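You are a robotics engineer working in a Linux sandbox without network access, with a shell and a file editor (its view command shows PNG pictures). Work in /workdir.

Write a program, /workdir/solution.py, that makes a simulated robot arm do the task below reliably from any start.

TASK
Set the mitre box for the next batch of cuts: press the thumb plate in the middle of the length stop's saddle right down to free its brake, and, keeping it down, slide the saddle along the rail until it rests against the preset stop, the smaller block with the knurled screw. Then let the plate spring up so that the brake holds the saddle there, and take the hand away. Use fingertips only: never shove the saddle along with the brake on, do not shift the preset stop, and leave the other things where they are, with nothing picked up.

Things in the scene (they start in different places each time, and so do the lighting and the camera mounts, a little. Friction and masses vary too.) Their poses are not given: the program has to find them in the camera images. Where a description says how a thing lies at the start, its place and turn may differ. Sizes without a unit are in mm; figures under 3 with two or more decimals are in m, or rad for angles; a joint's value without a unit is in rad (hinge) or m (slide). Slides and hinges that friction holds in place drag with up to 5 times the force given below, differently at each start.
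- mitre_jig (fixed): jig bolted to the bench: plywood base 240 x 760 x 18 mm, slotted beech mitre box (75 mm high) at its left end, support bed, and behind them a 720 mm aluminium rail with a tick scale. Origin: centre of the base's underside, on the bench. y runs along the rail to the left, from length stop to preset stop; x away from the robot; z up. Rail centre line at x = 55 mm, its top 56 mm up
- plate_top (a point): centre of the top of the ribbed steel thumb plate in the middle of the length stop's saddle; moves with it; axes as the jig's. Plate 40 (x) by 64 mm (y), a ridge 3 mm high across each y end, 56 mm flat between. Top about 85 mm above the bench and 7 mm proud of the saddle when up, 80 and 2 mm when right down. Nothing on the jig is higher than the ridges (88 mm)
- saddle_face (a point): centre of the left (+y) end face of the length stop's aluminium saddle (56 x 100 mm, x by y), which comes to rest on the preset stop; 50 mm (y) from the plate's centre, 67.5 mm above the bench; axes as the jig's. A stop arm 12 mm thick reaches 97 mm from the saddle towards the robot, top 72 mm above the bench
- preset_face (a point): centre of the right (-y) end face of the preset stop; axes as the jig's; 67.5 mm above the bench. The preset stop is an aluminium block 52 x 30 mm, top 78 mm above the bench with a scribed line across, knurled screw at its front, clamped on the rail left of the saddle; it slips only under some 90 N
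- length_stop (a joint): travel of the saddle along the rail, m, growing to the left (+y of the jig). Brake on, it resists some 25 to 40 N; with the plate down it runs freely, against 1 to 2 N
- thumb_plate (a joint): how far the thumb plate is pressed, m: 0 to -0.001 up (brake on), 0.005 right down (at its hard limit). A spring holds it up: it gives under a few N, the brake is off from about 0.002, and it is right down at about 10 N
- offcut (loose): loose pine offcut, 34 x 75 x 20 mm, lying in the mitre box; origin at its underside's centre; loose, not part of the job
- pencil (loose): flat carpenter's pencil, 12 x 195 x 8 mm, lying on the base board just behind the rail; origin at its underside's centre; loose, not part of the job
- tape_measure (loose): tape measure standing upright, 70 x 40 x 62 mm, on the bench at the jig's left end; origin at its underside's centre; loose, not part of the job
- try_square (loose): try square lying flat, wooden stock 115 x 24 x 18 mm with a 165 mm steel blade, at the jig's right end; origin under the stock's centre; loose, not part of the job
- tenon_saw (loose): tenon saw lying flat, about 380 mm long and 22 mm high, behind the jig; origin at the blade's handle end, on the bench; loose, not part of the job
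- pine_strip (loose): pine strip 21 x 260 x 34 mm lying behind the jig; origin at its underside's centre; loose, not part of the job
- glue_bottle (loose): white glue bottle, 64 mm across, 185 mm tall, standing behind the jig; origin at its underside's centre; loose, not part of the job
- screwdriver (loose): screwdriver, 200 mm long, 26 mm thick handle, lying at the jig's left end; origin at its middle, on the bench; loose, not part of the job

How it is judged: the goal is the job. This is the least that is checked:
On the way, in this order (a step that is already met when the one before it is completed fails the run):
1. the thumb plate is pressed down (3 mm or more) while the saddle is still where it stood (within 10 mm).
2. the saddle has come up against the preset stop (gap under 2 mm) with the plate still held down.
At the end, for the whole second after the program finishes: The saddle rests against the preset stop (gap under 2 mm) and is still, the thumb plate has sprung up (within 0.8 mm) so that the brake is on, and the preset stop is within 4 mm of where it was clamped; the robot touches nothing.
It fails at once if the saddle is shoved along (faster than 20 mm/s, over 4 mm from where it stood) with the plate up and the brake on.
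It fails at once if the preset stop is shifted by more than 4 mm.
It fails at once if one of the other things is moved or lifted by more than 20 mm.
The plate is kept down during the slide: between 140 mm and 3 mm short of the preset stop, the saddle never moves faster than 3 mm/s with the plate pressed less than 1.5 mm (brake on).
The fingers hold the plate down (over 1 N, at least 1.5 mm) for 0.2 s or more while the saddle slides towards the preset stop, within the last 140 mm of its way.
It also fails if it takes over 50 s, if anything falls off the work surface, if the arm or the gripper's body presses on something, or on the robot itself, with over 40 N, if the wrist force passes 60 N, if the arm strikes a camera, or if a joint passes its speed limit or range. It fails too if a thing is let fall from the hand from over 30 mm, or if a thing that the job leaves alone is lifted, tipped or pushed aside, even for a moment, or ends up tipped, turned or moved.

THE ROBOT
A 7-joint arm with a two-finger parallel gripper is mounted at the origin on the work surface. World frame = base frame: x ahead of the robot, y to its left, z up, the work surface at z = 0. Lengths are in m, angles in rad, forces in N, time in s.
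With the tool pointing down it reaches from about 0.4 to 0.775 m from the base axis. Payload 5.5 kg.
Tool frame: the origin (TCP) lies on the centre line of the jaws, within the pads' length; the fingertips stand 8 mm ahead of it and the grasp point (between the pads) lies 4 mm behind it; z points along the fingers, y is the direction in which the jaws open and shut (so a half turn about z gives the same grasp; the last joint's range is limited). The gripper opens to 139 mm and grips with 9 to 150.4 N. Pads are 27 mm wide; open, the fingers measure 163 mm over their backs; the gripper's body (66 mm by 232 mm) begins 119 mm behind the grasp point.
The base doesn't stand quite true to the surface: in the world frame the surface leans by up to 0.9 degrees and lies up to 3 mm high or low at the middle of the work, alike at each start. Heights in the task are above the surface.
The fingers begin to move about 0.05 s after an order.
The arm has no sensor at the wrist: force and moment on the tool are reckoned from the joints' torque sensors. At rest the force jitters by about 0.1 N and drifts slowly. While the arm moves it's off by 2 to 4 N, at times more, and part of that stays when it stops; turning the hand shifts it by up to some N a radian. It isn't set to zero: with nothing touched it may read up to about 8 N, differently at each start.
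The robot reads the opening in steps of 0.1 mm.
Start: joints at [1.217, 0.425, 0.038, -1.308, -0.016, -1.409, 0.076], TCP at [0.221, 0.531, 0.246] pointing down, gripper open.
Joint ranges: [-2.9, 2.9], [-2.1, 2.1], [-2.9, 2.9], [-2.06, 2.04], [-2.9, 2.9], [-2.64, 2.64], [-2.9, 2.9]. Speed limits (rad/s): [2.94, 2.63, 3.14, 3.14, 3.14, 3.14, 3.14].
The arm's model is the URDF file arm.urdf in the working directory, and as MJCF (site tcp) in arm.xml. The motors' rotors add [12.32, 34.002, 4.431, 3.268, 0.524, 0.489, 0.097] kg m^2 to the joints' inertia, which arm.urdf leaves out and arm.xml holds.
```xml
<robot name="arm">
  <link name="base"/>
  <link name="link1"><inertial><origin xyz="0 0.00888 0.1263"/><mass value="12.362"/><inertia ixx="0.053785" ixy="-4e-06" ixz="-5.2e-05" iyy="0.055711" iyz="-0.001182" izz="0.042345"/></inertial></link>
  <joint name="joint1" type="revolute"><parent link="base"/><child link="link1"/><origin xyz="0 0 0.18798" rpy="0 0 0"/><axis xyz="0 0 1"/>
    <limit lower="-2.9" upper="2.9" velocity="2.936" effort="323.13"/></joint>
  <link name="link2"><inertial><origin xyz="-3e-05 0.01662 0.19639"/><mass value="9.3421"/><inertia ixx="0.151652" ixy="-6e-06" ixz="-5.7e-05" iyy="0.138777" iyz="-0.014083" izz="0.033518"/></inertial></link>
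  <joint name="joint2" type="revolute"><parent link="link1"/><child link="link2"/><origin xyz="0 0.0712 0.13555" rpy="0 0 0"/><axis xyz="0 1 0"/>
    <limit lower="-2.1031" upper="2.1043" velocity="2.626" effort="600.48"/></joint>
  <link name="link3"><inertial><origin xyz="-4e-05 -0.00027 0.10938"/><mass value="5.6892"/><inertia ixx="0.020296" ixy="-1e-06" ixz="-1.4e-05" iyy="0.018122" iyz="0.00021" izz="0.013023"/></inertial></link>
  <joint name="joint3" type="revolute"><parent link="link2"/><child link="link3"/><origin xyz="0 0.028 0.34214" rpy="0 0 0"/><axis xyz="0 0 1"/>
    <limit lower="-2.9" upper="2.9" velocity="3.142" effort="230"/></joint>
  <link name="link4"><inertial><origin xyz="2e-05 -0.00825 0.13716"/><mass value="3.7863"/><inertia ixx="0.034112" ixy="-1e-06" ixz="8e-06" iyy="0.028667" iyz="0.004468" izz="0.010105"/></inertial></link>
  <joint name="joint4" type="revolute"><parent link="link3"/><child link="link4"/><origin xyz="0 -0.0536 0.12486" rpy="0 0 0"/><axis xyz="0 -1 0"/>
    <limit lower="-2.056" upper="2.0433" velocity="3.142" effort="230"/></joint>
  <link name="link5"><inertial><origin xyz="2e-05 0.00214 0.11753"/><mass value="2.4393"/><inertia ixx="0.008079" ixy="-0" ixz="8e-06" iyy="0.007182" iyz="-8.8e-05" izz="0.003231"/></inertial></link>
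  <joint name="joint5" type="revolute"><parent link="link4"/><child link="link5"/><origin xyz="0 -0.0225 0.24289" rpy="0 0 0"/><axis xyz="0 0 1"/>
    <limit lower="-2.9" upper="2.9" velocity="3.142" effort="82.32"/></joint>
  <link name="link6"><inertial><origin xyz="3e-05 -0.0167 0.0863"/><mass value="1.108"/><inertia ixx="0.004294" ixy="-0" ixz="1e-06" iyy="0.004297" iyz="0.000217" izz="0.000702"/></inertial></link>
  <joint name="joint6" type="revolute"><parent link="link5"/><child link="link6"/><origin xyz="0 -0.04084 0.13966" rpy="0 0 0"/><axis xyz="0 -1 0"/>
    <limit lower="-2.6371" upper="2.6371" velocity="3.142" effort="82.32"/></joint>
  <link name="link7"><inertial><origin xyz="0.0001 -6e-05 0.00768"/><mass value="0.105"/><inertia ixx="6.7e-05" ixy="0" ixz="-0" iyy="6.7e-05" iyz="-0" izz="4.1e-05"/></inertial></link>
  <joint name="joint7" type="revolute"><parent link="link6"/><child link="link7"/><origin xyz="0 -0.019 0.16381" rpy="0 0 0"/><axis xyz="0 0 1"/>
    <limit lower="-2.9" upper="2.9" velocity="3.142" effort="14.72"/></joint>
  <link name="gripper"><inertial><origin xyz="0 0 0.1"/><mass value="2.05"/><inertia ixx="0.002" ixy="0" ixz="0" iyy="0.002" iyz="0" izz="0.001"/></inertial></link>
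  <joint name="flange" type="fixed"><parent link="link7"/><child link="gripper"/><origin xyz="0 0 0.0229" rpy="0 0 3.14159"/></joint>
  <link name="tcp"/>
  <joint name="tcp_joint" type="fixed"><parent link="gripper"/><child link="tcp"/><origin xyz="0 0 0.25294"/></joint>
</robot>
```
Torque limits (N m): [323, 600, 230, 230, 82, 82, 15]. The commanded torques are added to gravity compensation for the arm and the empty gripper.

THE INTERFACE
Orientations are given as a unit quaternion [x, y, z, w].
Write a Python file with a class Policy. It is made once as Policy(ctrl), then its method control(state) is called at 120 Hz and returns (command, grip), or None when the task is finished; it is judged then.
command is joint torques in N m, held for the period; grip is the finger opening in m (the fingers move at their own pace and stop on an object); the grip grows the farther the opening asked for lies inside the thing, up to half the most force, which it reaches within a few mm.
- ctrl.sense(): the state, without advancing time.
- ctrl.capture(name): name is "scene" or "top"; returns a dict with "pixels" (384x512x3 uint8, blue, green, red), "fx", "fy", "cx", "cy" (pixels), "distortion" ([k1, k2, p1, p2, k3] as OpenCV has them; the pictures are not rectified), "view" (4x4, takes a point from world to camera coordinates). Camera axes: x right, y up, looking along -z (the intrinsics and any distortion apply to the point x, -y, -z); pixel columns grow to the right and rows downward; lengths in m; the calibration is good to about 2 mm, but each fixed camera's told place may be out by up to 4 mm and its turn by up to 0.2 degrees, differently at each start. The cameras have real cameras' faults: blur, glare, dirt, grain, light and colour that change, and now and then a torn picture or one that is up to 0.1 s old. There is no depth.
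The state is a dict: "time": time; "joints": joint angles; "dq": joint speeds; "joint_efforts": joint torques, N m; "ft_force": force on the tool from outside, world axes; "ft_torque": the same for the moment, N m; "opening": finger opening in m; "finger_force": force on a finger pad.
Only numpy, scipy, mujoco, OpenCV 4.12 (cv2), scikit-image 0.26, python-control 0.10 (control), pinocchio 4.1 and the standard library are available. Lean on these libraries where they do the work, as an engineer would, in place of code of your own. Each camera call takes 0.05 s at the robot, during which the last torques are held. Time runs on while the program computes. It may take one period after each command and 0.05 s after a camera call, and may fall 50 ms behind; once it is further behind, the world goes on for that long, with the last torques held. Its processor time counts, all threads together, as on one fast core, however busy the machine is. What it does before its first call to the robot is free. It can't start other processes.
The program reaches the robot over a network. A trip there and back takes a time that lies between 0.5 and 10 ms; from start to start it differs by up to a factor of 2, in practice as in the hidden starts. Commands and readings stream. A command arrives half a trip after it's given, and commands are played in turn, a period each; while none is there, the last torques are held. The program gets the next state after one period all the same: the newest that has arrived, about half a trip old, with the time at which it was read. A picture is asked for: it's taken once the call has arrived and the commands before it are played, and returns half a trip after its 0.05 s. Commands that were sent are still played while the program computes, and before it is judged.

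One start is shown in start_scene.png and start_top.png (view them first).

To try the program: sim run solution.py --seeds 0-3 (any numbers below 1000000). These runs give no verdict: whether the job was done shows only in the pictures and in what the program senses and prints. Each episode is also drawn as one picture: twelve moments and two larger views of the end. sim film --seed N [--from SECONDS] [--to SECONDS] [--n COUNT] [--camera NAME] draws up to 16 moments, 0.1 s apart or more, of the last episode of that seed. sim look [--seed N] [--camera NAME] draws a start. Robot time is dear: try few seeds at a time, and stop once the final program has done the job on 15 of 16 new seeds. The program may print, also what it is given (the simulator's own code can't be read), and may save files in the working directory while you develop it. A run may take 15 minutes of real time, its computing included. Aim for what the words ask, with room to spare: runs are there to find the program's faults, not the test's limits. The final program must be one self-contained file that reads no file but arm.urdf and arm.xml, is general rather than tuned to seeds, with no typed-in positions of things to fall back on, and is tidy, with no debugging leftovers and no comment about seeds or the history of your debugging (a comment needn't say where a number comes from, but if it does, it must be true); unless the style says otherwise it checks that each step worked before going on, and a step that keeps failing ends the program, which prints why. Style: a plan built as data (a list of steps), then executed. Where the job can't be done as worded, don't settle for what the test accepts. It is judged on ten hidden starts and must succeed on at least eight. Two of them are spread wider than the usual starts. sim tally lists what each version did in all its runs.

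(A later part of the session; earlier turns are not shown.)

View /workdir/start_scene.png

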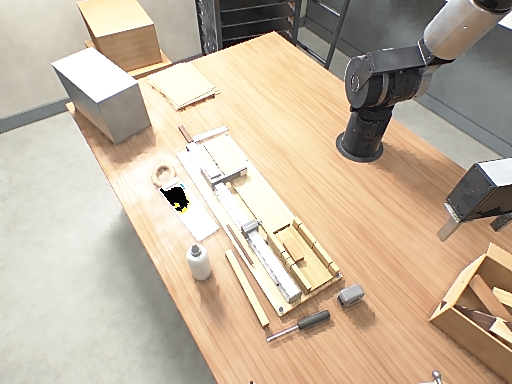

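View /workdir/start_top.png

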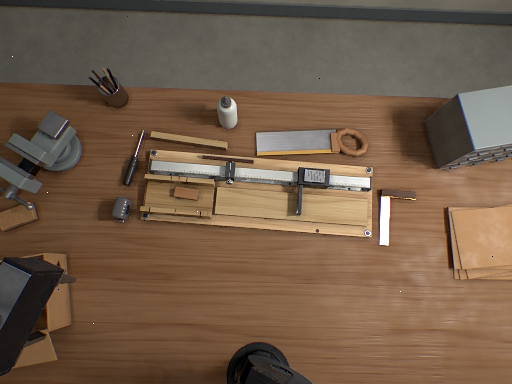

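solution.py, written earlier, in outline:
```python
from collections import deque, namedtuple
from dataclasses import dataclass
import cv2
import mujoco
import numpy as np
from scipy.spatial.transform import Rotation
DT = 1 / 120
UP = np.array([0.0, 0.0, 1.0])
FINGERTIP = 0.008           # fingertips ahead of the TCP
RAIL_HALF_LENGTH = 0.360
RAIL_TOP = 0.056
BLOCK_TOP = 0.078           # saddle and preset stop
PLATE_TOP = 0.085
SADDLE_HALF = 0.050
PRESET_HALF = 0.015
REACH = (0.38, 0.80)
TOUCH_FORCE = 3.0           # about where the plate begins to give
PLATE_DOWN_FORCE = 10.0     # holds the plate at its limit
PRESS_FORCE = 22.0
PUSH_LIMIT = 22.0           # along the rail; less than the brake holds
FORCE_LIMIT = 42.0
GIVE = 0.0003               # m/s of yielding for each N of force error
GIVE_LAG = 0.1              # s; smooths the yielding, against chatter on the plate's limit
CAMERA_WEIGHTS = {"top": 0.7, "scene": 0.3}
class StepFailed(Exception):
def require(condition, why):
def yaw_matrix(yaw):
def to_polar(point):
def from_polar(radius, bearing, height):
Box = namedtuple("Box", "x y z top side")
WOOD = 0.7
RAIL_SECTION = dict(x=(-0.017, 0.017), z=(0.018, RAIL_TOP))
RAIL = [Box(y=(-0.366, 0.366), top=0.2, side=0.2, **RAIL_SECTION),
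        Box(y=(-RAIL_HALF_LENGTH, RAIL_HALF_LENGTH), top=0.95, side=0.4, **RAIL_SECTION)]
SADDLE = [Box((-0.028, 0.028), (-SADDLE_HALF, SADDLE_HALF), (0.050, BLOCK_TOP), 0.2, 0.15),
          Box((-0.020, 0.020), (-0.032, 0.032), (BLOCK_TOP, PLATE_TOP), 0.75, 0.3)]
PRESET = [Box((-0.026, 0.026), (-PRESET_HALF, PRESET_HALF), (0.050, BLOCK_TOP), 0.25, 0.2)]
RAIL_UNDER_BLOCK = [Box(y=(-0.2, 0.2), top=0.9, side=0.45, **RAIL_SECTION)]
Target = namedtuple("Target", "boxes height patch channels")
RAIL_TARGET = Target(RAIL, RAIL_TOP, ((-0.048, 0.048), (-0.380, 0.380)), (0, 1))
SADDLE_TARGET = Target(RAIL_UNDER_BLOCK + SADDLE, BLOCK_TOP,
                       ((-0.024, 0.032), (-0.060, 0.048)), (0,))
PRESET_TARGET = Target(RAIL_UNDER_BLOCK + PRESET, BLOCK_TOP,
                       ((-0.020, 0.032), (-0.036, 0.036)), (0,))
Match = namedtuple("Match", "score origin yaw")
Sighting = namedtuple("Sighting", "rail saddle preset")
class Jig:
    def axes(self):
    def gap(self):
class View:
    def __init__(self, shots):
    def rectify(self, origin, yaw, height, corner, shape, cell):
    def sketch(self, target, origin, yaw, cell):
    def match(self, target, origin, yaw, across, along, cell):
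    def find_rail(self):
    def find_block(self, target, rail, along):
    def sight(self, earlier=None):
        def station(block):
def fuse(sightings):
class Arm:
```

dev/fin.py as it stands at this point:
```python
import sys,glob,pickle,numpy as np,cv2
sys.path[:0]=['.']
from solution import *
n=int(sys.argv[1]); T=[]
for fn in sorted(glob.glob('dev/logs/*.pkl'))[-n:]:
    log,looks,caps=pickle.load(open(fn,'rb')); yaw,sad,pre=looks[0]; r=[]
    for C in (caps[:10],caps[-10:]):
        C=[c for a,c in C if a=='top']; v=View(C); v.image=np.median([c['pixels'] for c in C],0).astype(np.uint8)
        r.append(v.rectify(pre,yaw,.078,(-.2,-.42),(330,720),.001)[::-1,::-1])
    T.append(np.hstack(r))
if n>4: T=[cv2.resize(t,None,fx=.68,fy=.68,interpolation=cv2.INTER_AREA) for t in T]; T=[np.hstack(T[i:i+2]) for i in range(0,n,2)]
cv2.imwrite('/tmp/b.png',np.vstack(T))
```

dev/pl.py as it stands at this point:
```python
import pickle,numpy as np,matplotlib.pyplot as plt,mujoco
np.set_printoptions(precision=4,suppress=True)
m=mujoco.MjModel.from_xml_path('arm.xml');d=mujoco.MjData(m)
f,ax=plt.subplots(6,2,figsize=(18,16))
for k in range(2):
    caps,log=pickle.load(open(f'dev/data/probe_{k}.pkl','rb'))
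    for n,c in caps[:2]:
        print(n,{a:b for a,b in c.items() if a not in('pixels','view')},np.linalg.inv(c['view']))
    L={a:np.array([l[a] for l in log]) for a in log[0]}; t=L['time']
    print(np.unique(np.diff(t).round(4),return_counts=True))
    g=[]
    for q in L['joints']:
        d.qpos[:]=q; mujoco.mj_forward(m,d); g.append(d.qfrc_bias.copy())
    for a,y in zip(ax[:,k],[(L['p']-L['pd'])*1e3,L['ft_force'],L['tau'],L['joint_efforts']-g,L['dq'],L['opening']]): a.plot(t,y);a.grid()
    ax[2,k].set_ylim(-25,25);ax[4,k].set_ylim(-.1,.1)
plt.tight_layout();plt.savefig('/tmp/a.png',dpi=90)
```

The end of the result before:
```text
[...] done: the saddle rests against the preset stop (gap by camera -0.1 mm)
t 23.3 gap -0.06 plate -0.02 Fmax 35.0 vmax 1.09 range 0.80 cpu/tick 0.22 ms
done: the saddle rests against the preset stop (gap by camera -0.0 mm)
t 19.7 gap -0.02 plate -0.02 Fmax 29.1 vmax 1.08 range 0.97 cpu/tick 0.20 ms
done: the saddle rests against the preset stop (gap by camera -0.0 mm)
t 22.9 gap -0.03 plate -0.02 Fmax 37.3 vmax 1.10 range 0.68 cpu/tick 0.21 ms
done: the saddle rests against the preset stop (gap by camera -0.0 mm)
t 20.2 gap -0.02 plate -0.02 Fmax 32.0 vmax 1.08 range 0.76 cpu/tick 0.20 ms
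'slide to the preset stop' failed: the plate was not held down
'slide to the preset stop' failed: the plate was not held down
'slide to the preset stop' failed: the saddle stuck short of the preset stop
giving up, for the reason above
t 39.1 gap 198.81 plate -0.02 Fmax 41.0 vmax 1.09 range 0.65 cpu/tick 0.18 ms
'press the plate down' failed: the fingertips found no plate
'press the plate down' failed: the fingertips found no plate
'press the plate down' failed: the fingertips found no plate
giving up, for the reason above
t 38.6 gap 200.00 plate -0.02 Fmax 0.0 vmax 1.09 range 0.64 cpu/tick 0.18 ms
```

```bash
cd /workdir; sim run solution.py --seeds 1000-1005
```

```text
seed 1000: ran (21.32 s, 0.22 s of it while the program computed)
  peaks (forces smoothed over 0.04 s; joint_speed as a share of its limit): {'wrist_N': 29.23, 'joint_speed': 0.36}
  printed:
    done: the saddle rests against the preset stop (gap by camera 2.7 mm)
seed 1001: ran (23.02 s, 0.32 s of it while the program computed)
  peaks (forces smoothed over 0.04 s; joint_speed as a share of its limit): {'wrist_N': 30.55, 'joint_speed': 0.37}
  printed:
    done: the saddle rests against the preset stop (gap by camera 2.9 mm)
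seed 1002: ran (22.1 s, 0.2 s of it while the program computed)
  peaks (forces smoothed over 0.04 s; joint_speed as a share of its limit): {'wrist_N': 28.69, 'joint_speed': 0.37}
  printed:
    done: the saddle rests against the preset stop (gap by camera 3.3 mm)
seed 1003: ran (22.88 s, 0.25 s of it while the program computed)
  peaks (forces smoothed over 0.04 s; joint_speed as a share of its limit): {'wrist_N': 29.92, 'joint_speed': 0.37}
  printed:
    done: the saddle rests against the preset stop (gap by camera 2.2 mm)
seed 1004: ran (22.56 s, 0.31 s of it while the program computed)
  peaks (forces smoothed over 0.04 s; joint_speed as a share of its limit): {'wrist_N': 29.0, 'joint_speed': 0.37}
  printed:
    done: the saddle rests against the preset stop (gap by camera 2.9 mm)
seed 1005: ran (25.85 s, 0.23 s of it while the program computed)
  peaks (forces smoothed over 0.04 s; joint_speed as a share of its limit): {'wrist_N': 27.74, 'joint_speed': 0.37}
  printed:
    done: the saddle rests against the preset stop (gap by camera 3.0 mm)
seed 1000 drawn, picture: /workdir/pics/film_23_1000.png
seed 1001 drawn, picture: /workdir/pics/film_23_1001.png
seed 1002 drawn, picture: /workdir/pics/film_23_1002.png
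seed 1003 drawn, picture: /workdir/pics/film_23_1003.png
seed 1004 drawn, picture: /workdir/pics/film_23_1004.png
seed 1005 drawn, picture: /workdir/pics/film_23_1005.png
6 run
```

```bash
cd /workdir; cat > dev/gap.py <<'E'
import sys,glob,pickle,numpy as np,cv2,matplotlib.pyplot as plt
sys.path[:0]=['.']
from solution import *
f,ax=plt.subplots(3,1,figsize=(16,11))
for a,fn in zip(ax,sorted(glob.glob('dev/logs/*.pkl'))):
    log,looks,caps=pickle.load(open(fn,'rb'))
    v0,v1=[View([c for n,c in C if n=='top']) for C in (caps[:10],caps[-10:])]
    s=v0.sight(); s1=v1.sight(s); y=np.arange(600)*.25-125
    for v in (v0,v1): a.plot(y,v.rectify(s.preset.origin,s.rail.yaw,.078,(-.008,-.125),(80,600),.00025)[...,0].mean(0))
    c=(s1.saddle.origin-s.preset.origin)@yaw_matrix(s.rail.yaw)[:,1]*1e3
    for x in (15,0,-15):a.axvline(x,c='k',lw=.7)
    for x in (-50,-32,32,50):a.axvline(c+x,c='r',lw=.7)
    a.set_xticks(range(-125,26,5))
    L={k:np.array([l[k] for l in log]) for k in ('name','tip')}; al=yaw_matrix(looks[0][0])[:,1]
    tip=L['tip']@al*1e3; i=np.nonzero(np.char.startswith(L['name'],'ease'))[0][0]; j=np.nonzero(np.char.startswith(L['name'],'let'))[0][-1]
    print('finger travel %.1f camera travel %.1f  most the finger went back after stall %.2f'%(tip[i]-tip[np.char.startswith(L['name'],'press')][-1],(looks[1][1]-looks[0][1])@al*1e3,(np.maximum.accumulate(tip[i:j])-tip[i:j]).max()))
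plt.tight_layout();plt.savefig('/tmp/a.png')
E
python3 dev/gap.py
```

View /tmp/a.png

```text
finger travel 229.5 camera travel 231.0  most the finger went back after stall 0.21
finger travel 228.0 camera travel 227.7  most the finger went back after stall 0.23
finger travel 226.5 camera travel 227.6  most the finger went back after stall 0.26
```

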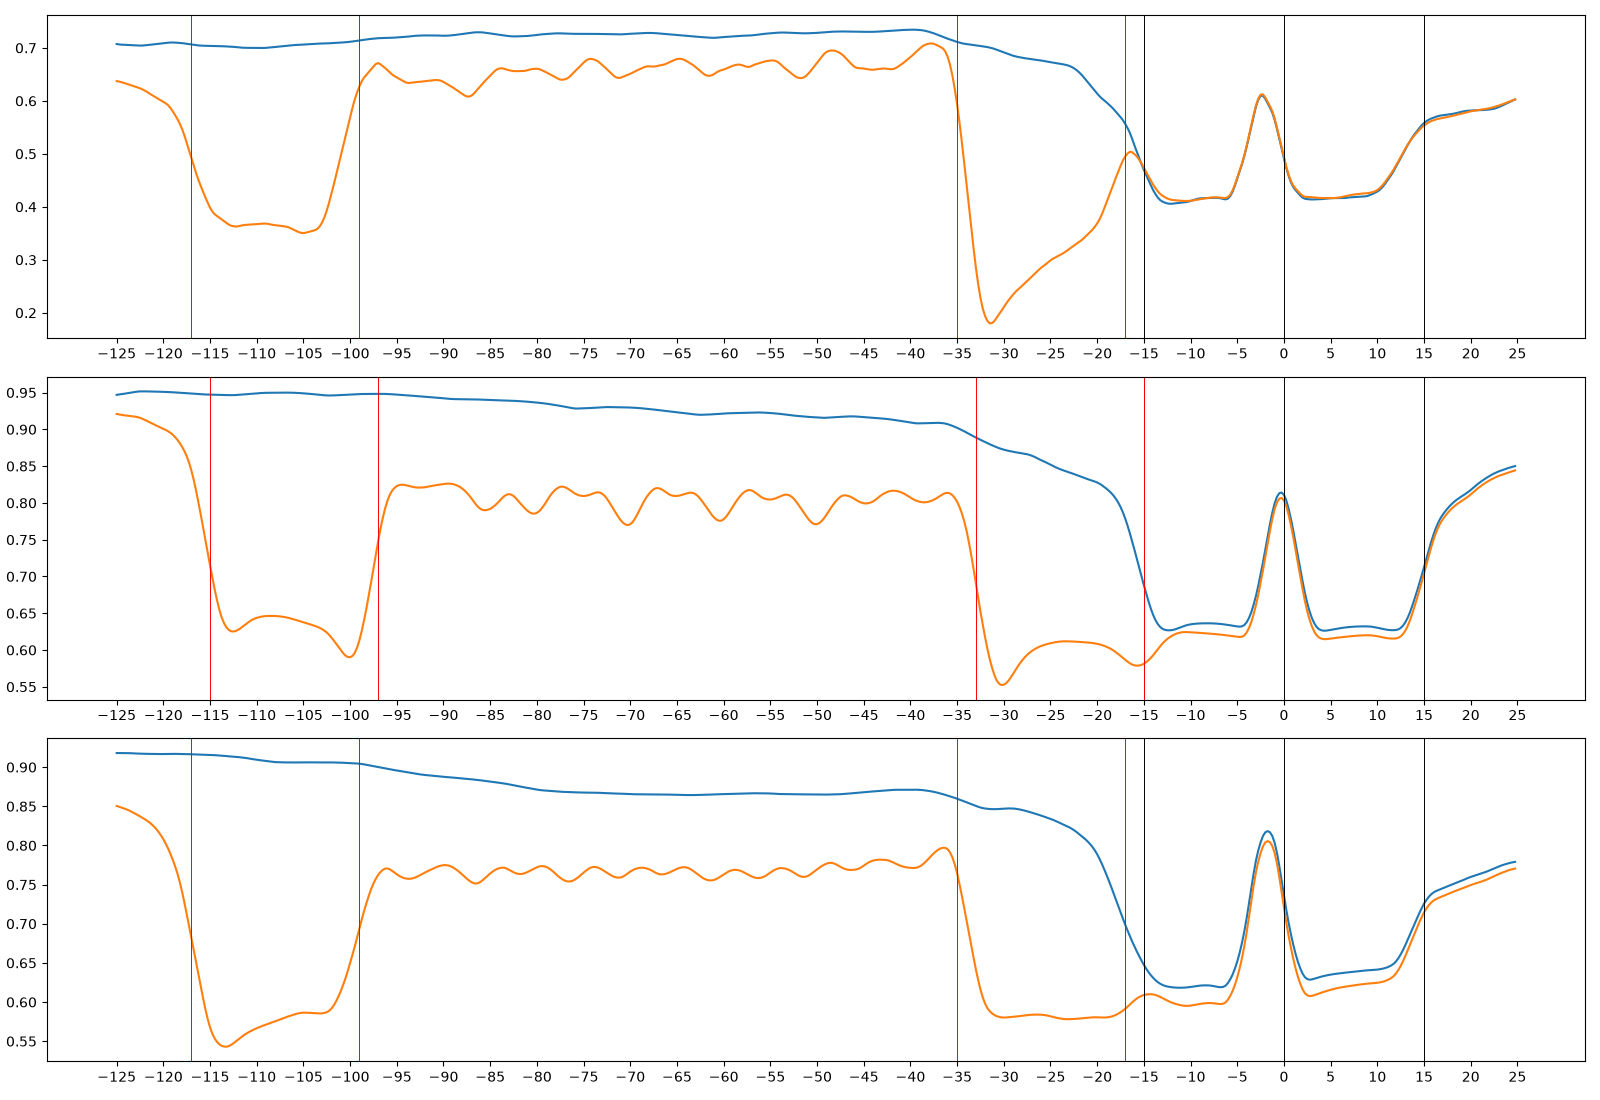

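```bash
cd /workdir; sim run solution.py --seeds 1006-1010 | grep -v drawn
```

```text
seed 1006: ran (21.57 s, 0.17 s of it while the program computed)
  peaks (forces smoothed over 0.04 s; joint_speed as a share of its limit): {'wrist_N': 27.96, 'joint_speed': 0.37}
  printed:
    done: the saddle rests against the preset stop (gap by camera 0.7 mm)
seed 1007: ran (22.81 s, 0.19 s of it while the program computed)
  peaks (forces smoothed over 0.04 s; joint_speed as a share of its limit): {'wrist_N': 26.89, 'joint_speed': 0.36}
  printed:
    done: the saddle rests against the preset stop (gap by camera 1.3 mm)
seed 1008: ran (21.82 s, 0.15 s of it while the program computed)
  peaks (forces smoothed over 0.04 s; joint_speed as a share of its limit): {'wrist_N': 30.45, 'joint_speed': 0.36}
  printed:
    done: the saddle rests against the preset stop (gap by camera 1.6 mm)
seed 1009: ran (21.63 s, 0.18 s of it while the program computed)
  peaks (forces smoothed over 0.04 s; joint_speed as a share of its limit): {'wrist_N': 29.01, 'joint_speed': 0.36}
  printed:
    done: the saddle rests against the preset stop (gap by camera 2.0 mm)
seed 1010: ran (21.91 s, 0.2 s of it while the program computed)
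  peaks (forces smoothed over 0.04 s; joint_speed as a share of its limit): {'wrist_N': 29.75, 'joint_speed': 0.36}
  printed:
    done: the saddle rests against the preset stop (gap by camera 3.3 mm)
5 run
```

```bash
cd /workdir; sim run solution.py --seeds 1011-1015 | grep -v drawn; sim tally; python3 -c "
import cv2,glob,numpy as np
T=[cv2.resize(cv2.imread(glob.glob(f'pics/film_*_{s}.png')[0])[745:1045,90:540],None,fx=1.08,fy=1.08) for s in range(1000,1016)]
cv2.imwrite('/tmp/a.png',np.vstack([np.hstack(T[4*i:4*i+4]) for i in range(4)]))"; sed -n '255,470p' solution.py
```

View /tmp/a.png

```text
seed 1011: ran (22.78 s, 0.14 s of it while the program computed)
  peaks (forces smoothed over 0.04 s; joint_speed as a share of its limit): {'wrist_N': 27.59, 'joint_speed': 0.37}
  printed:
    done: the saddle rests against the preset stop (gap by camera 2.0 mm)
seed 1012: ran (22.81 s, 0.19 s of it while the program computed)
  peaks (forces smoothed over 0.04 s; joint_speed as a share of its limit): {'wrist_N': 29.09, 'joint_speed': 0.37}
  printed:
    done: the saddle rests against the preset stop (gap by camera 2.3 mm)
seed 1013: ran (21.77 s, 0.34 s of it while the program computed)
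  peaks (forces smoothed over 0.04 s; joint_speed as a share of its limit): {'wrist_N': 31.19, 'joint_speed': 0.37}
  printed:
    done: the saddle rests against the preset stop (gap by camera 1.9 mm)
seed 1014: ran (21.12 s, 0.24 s of it while the program computed)
  peaks (forces smoothed over 0.04 s; joint_speed as a share of its limit): {'wrist_N': 27.6, 'joint_speed': 0.36}
  printed:
    done: the saddle rests against the preset stop (gap by camera 2.6 mm)
seed 1015: ran (22.37 s, 0.23 s of it while the program computed)
  peaks (forces smoothed over 0.04 s; joint_speed as a share of its limit): {'wrist_N': 28.46, 'joint_speed': 0.36}
  printed:
    done: the saddle rests against the preset stop (gap by camera 1.3 mm)
5 run
version 1, dev/probe.py: 2 runs, on seeds 0-1; peak wrist force 0 N, highest fall 0 mm, largest shift of a thing to be left alone 0 mm
version 2, dev/probe.py: 2 runs, on seeds 0-1; peak wrist force 2 N, highest fall 0 mm, largest shift of a thing to be left alone 0 mm
version 3, dev/cap.py: 10 runs, on seeds 2-11; peak wrist force 0 N, highest fall 0 mm, largest shift of a thing to be left alone 0 mm
version 4, dev/logged.py: 3 runs, on seeds 0-2; peak wrist force 31 N, highest fall 0 mm, largest shift of a thing to be left alone 0 mm
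version 5, solution.py as it stands: 16 runs, on seeds 1000-1015; peak wrist force 31 N, highest fall 0 mm, largest shift of a thing to be left alone 0 mm
    def stay(self):
        """Make the present pose the goal."""
        self.goal, self.yaw = self.tip.copy(), np.arctan2(self.turn[1, 0], self.turn[0, 0])
        self.q_ref, self.dq_ref, self.ddq_ref = self.q.copy(), np.zeros(7), np.zeros(7)

    def advance_reference(self):
        """One damped Newton step of the joint reference towards the goal."""
        tip, turn, jacobian = self.pose(self.q_ref)
        wanted = yaw_matrix(self.yaw) @ np.diag([1.0, -1.0, -1.0])
        error = np.r_[self.goal - tip, Rotation.from_matrix(wanted @ turn.T).as_rotvec()]
        moved = jacobian[:, self.MOVED]
        speed = np.zeros(7)
        speed[self.MOVED] = np.linalg.solve(moved.T @ moved + 1e-4 * np.eye(6), moved.T @ error) / DT
        speed /= max(1.0, np.abs(speed).max() / 2.0)
        self.ddq_ref += 0.4 * (np.clip((speed - self.dq_ref) / DT, -4, 4) - self.ddq_ref)
        self.dq_ref = speed
        self.q_ref += speed * DT

    def torques(self):
        error = self.q_ref - self.q
        self.advance_reference()
        self.data.qpos[:], self.data.qvel[:] = self.q, self.dq
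        self.data.qacc[:] = (self.ddq_ref + self.BANDWIDTH ** 2 * error
                             + 2 * self.DAMPING * self.BANDWIDTH * (self.dq_ref - self.dq))
        mujoco.mj_inverse(self.model, self.data)
        slip = np.tanh((self.dq_ref + 8 * error) / 0.004)
        friction = self.FRICTION_SHARE * self.DRY_FRICTION * slip + self.VISCOUS_FRICTION * self.dq_ref
        return np.clip(self.data.qfrc_inverse + friction, -self.TORQUE_LIMIT, self.TORQUE_LIMIT)


# ---------------------------------------------------------------------------- steps

class Job:
    """The actions of the plan. Each is a generator that yields once a control period
    and raises StepFailed unless it has had its effect."""

    def __init__(self, ctrl, arm):
        self.ctrl, self.arm = ctrl, arm
        self.home = arm.goal.copy(), arm.yaw
        self.sightings = {}
        self.jig = None
        self.velocity = np.zeros(3)
        self.limp = False

    def wait(self, seconds):
        for _ in range(round(seconds / DT)):
            yield

    def move(self, goal, yaw, speed):
        """A minimum-jerk move, arcing round the robot's base, at about the given mean speed."""
        arm = self.arm
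        start, end = np.r_[to_polar(arm.goal), arm.yaw], np.r_[to_polar(goal), yaw]
        seconds = max(np.linalg.norm(goal - arm.goal) / speed, abs(yaw - arm.yaw) / 0.8, 0.5)
        for u in np.linspace(0, 1, round(seconds / DT)):
            *place, arm.yaw = start + u ** 3 * (10 - 15 * u + 6 * u * u) * (end - start)
            arm.goal = from_polar(*place)
            yield
        yield from self.wait(0.15)
        require(np.linalg.norm(arm.tip - goal) < 0.005, "the hand did not arrive")

    def push(self):
        """The force of the fingertips on the jig, in the jig's axes."""
        return -self.arm.force() @ self.jig.axes

    def bear_down(self, force, speed):
        """One period of moving along the rail while pressing down with the given force
        and giving way across the rail."""
        push = self.push()
        require(np.linalg.norm(push) < FORCE_LIMIT, "the force on the fingertips is too high")
        across = -GIVE * (push[0] - np.clip(push[0], -2, 2))
        rise = np.clip(-GIVE * (force + push[2]), -0.005, 0.005)
        self.velocity += ([across, speed, rise] - self.velocity) * DT / GIVE_LAG
        self.arm.goal = self.arm.goal + self.jig.axes @ self.velocity * DT

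    def look(self, pictures):
        """Find the jig. The arm rests on its own friction while the cameras are busy."""
        self.limp = True
        yield
        shots = {name: [] for name in CAMERA_WEIGHTS}
        for _ in range(pictures):
            for name, taken in shots.items():
                taken.append(self.ctrl.capture(name))
        sightings = {name: View(shots[name]).sight(self.sightings.get(name))
                     for name in self.sightings or shots}
        yield from self.wait(0.05)
        self.arm.stay()
        self.limp = False
        self.jig, self.sightings = fuse(sightings)

    def swing(self, speed):
        """Swing round to the saddle's bearing at the starting height, above everything."""
        radius, _, height = to_polar(self.home[0])
        reach, bearing, _ = to_polar(self.jig.saddle)
        require(REACH[0] < reach < REACH[1], "the saddle is out of reach")
        yield from self.move(from_polar(radius, bearing, height), self.jig.yaw, speed)

    def hover(self, clearance, speed):
        """Bring the shut fingertips over the plate, the jaws in line with the rail."""
        yield from self.move(self.jig.saddle + (PLATE_TOP + clearance) * UP, self.jig.yaw, speed)
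        require(self.arm.opening < 0.003, "the fingers did not shut")

    def press(self, force):
        """Feel for the plate and press it to its limit; it must give like a spring."""
        arm = self.arm
        yield from self.wait(0.3)
        arm.zero_force()
        while -self.push()[2] < TOUCH_FORCE:
            require(arm.goal[2] > PLATE_TOP - 0.016, "the fingertips found no plate")
            arm.goal = arm.goal - 0.012 * DT * UP
            yield
        touched = arm.tip[2]
        self.velocity = -0.005 * UP
        for _ in range(round(4 / DT)):
            self.bear_down(force, 0.0)
            yield
            if arm.force(20)[2] > 0.9 * force:
                break
        else:
            raise StepFailed("the pressing force did not build up")
        require(touched - arm.tip[2] > 0.0015, "what the fingertips pressed did not give")

    def slide(self, force, speed, creep, seat_force):
        """Draw the saddle along, slowing before the preset stop, until it stalls there."""
        arm, along = self.arm, self.jig.axes[:, 1]
        contact = arm.tip @ along + self.jig.gap
        remaining = deque(maxlen=round(0.25 / DT))
        pace = 0.0
        while True:
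            remaining.append(contact - arm.tip @ along)
            push = self.push()
            stalled = remaining[0] - remaining[-1] < 0.5 * creep * len(remaining) * DT
            near = remaining[-1] < 0.015
            if push[1] > PUSH_LIMIT or (near and stalled and push[1] > seat_force):
                break
            require(-push[2] > PLATE_DOWN_FORCE, "the plate was not held down")
            require(remaining[-1] > -0.035, "the preset stop was not felt")
            wanted = np.clip(2.0 * (remaining[-1] - 0.008), creep, speed)
            pace += np.clip(wanted - pace, -0.15 * DT, 0.08 * DT)
            self.bear_down(force, pace)
            yield
        require(near, "the saddle stuck short of the preset stop")

    def ease(self, force, lean):
        """Slacken the push along the rail to a lean that keeps the saddle on the stop."""
        for _ in range(round(1.2 / DT)):
            self.bear_down(force, np.clip(0.0015 * (lean - self.push()[1]), -0.008, 0.004))
            yield
        require(self.push()[1] > 0.3 * lean, "the saddle is not resting on the preset stop")

    def release(self, height, speed):
        """Rise straight up, so that the plate follows and the brake takes hold."""
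        arm = self.arm
        yield from self.move(arm.goal + height * UP, arm.yaw, speed)
        require(np.linalg.norm(arm.force(15)) < 8, "the fingertips still touch something")

    def withdraw(self, clearance, speed):
        """Rise clear of the jig and return to where the cameras see past the arm."""
        arm = self.arm
        radius, _, height = to_polar(self.home[0])
        if arm.goal[2] < PLATE_TOP + clearance:
            yield from self.move(np.r_[arm.goal[:2], PLATE_TOP + clearance], arm.yaw, speed / 4)
        yield from self.move(from_polar(radius, to_polar(arm.goal)[1], height), arm.yaw, speed / 2)
        yield from self.move(*self.home, speed)

    def confirm(self, tolerance):
        """A coarse check, by the last look, of what was felt at the preset stop."""
        require(abs(self.jig.gap) < tolerance,
                f"the cameras show a gap of {1000 * self.jig.gap:.0f} mm at the preset stop")
        yield


Step = namedtuple("Step", "name action settings")

RELEASE = Step("let the plate spring up", Job.release, dict(height=0.018, speed=0.014))
WITHDRAW = Step("take the hand away", Job.withdraw, dict(clearance=0.05, speed=0.3))
PLAN = [
    Step("find the jig", Job.look, dict(pictures=5)),
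    Step("swing round to the jig", Job.swing, dict(speed=0.3)),
    Step("go over the plate", Job.hover, dict(clearance=0.05, speed=0.15)),
    Step("come close to the plate", Job.hover, dict(clearance=0.016, speed=0.06)),
    Step("press the plate down", Job.press, dict(force=PRESS_FORCE)),
    Step("slide to the preset stop", Job.slide,
         dict(force=PRESS_FORCE, speed=0.05, creep=0.01, seat_force=15.0)),
    Step("ease off", Job.ease, dict(force=PRESS_FORCE, lean=6.0)),
    RELEASE,
    WITHDRAW,
    Step("look again", Job.look, dict(pictures=5)),
    Step("confirm the setting", Job.confirm, dict(tolerance=0.006)),
]
RECOVERY = [WITHDRAW]
ATTEMPTS = 3
LATEST_RETRY = 32.0         # s; a later attempt would hardly finish in the 50 s allowed


class Policy:
    def __init__(self, ctrl):
        self.ctrl = ctrl
        self.arm = Arm()
        self.job = None
        self.time = 0.0
        self.program = self.run()

    def execute(self, steps):
        """Run the steps in turn; returns whether all of them worked."""
        for step in steps:
            try:
                yield from step.action(self.job, **step.settings)
            except StepFailed as why:
                print(f"'{step.name}' failed: {why}")
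                return False
        return True

    def run(self):
        self.arm.stay()
        self.job = Job(self.ctrl, self.arm)
        for _ in range(ATTEMPTS):
```

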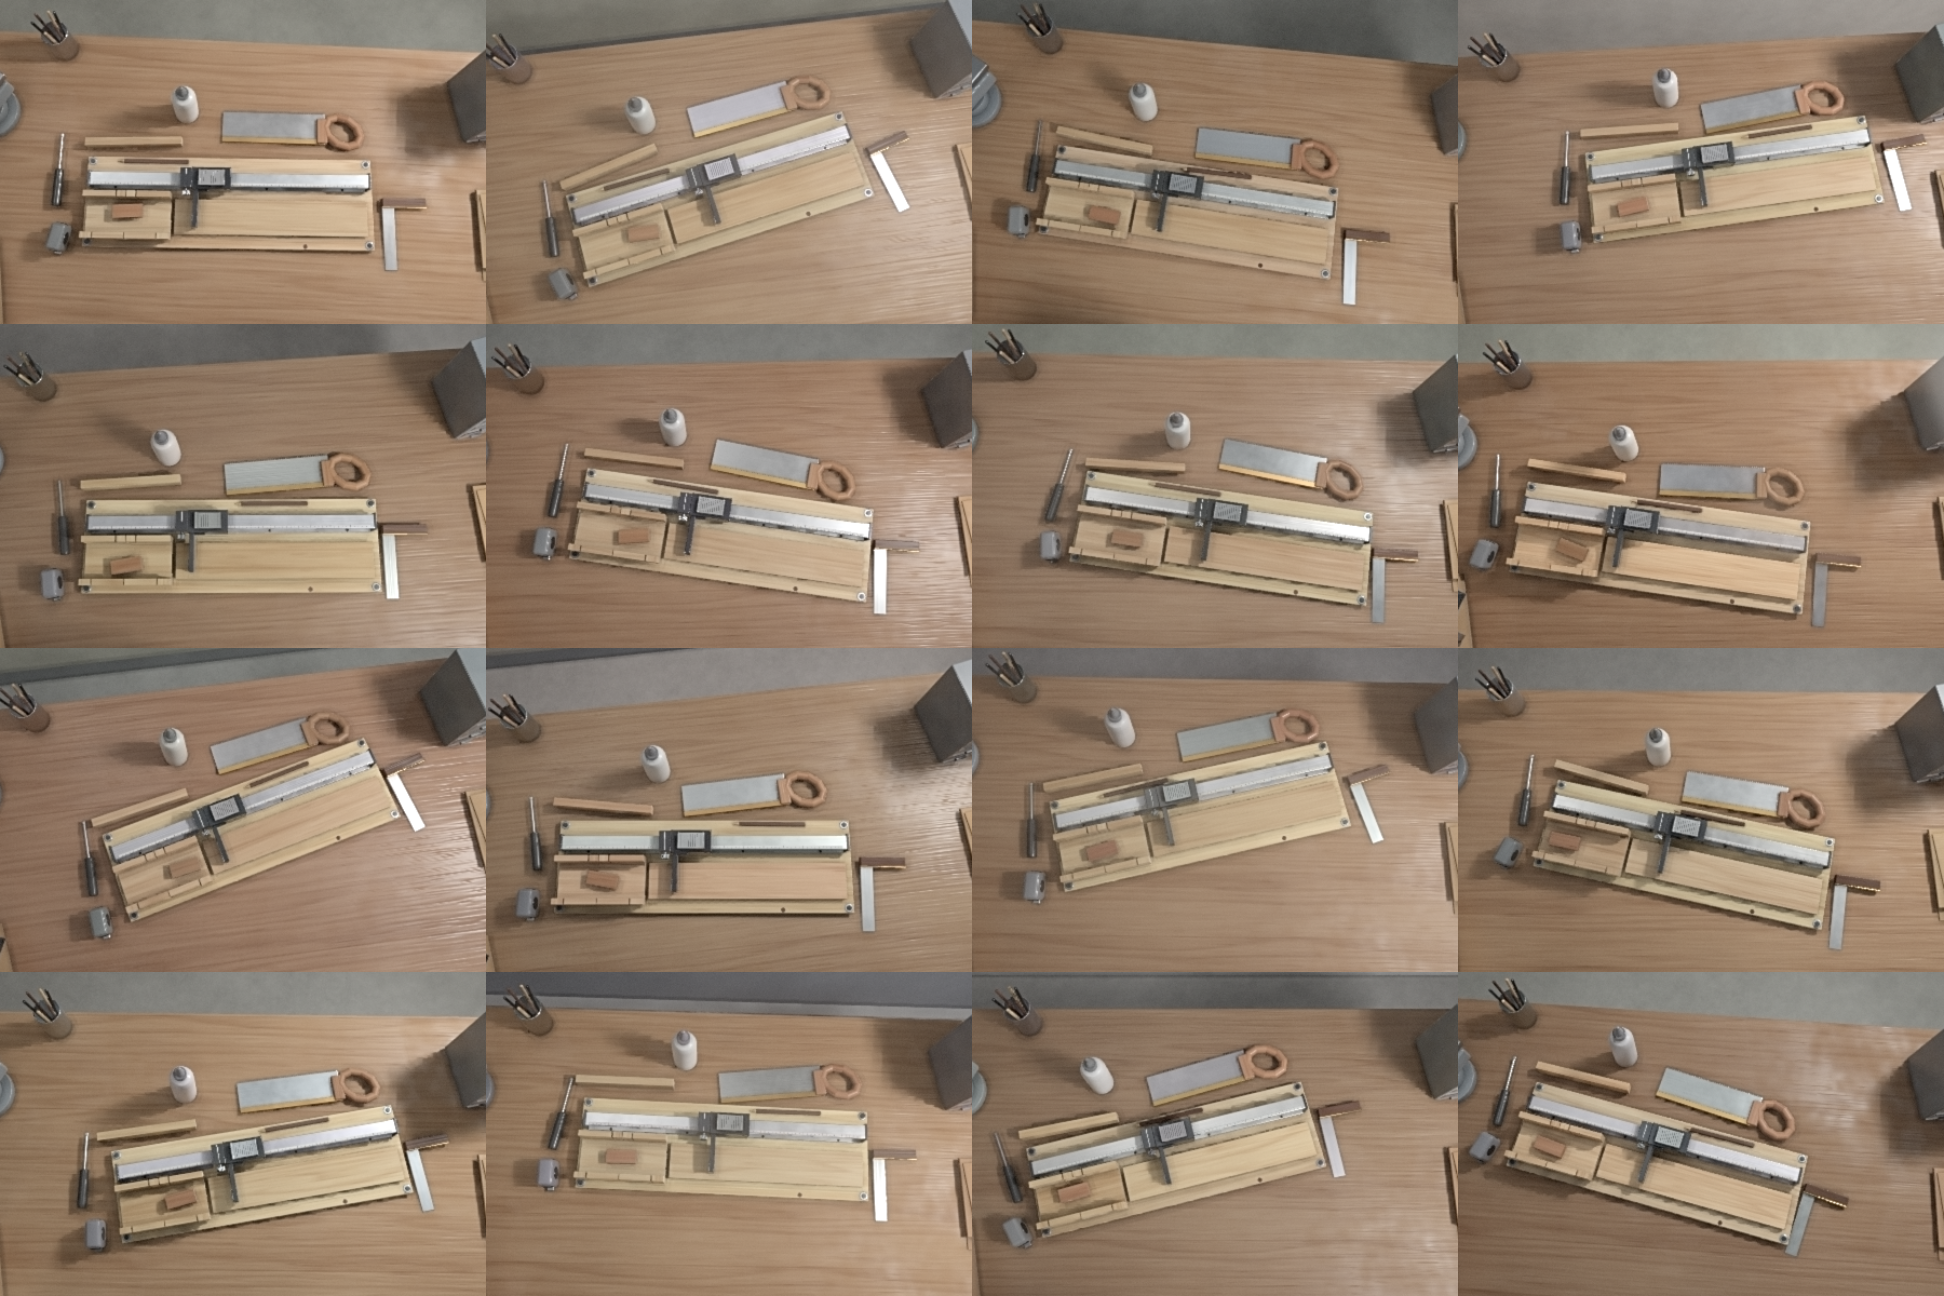

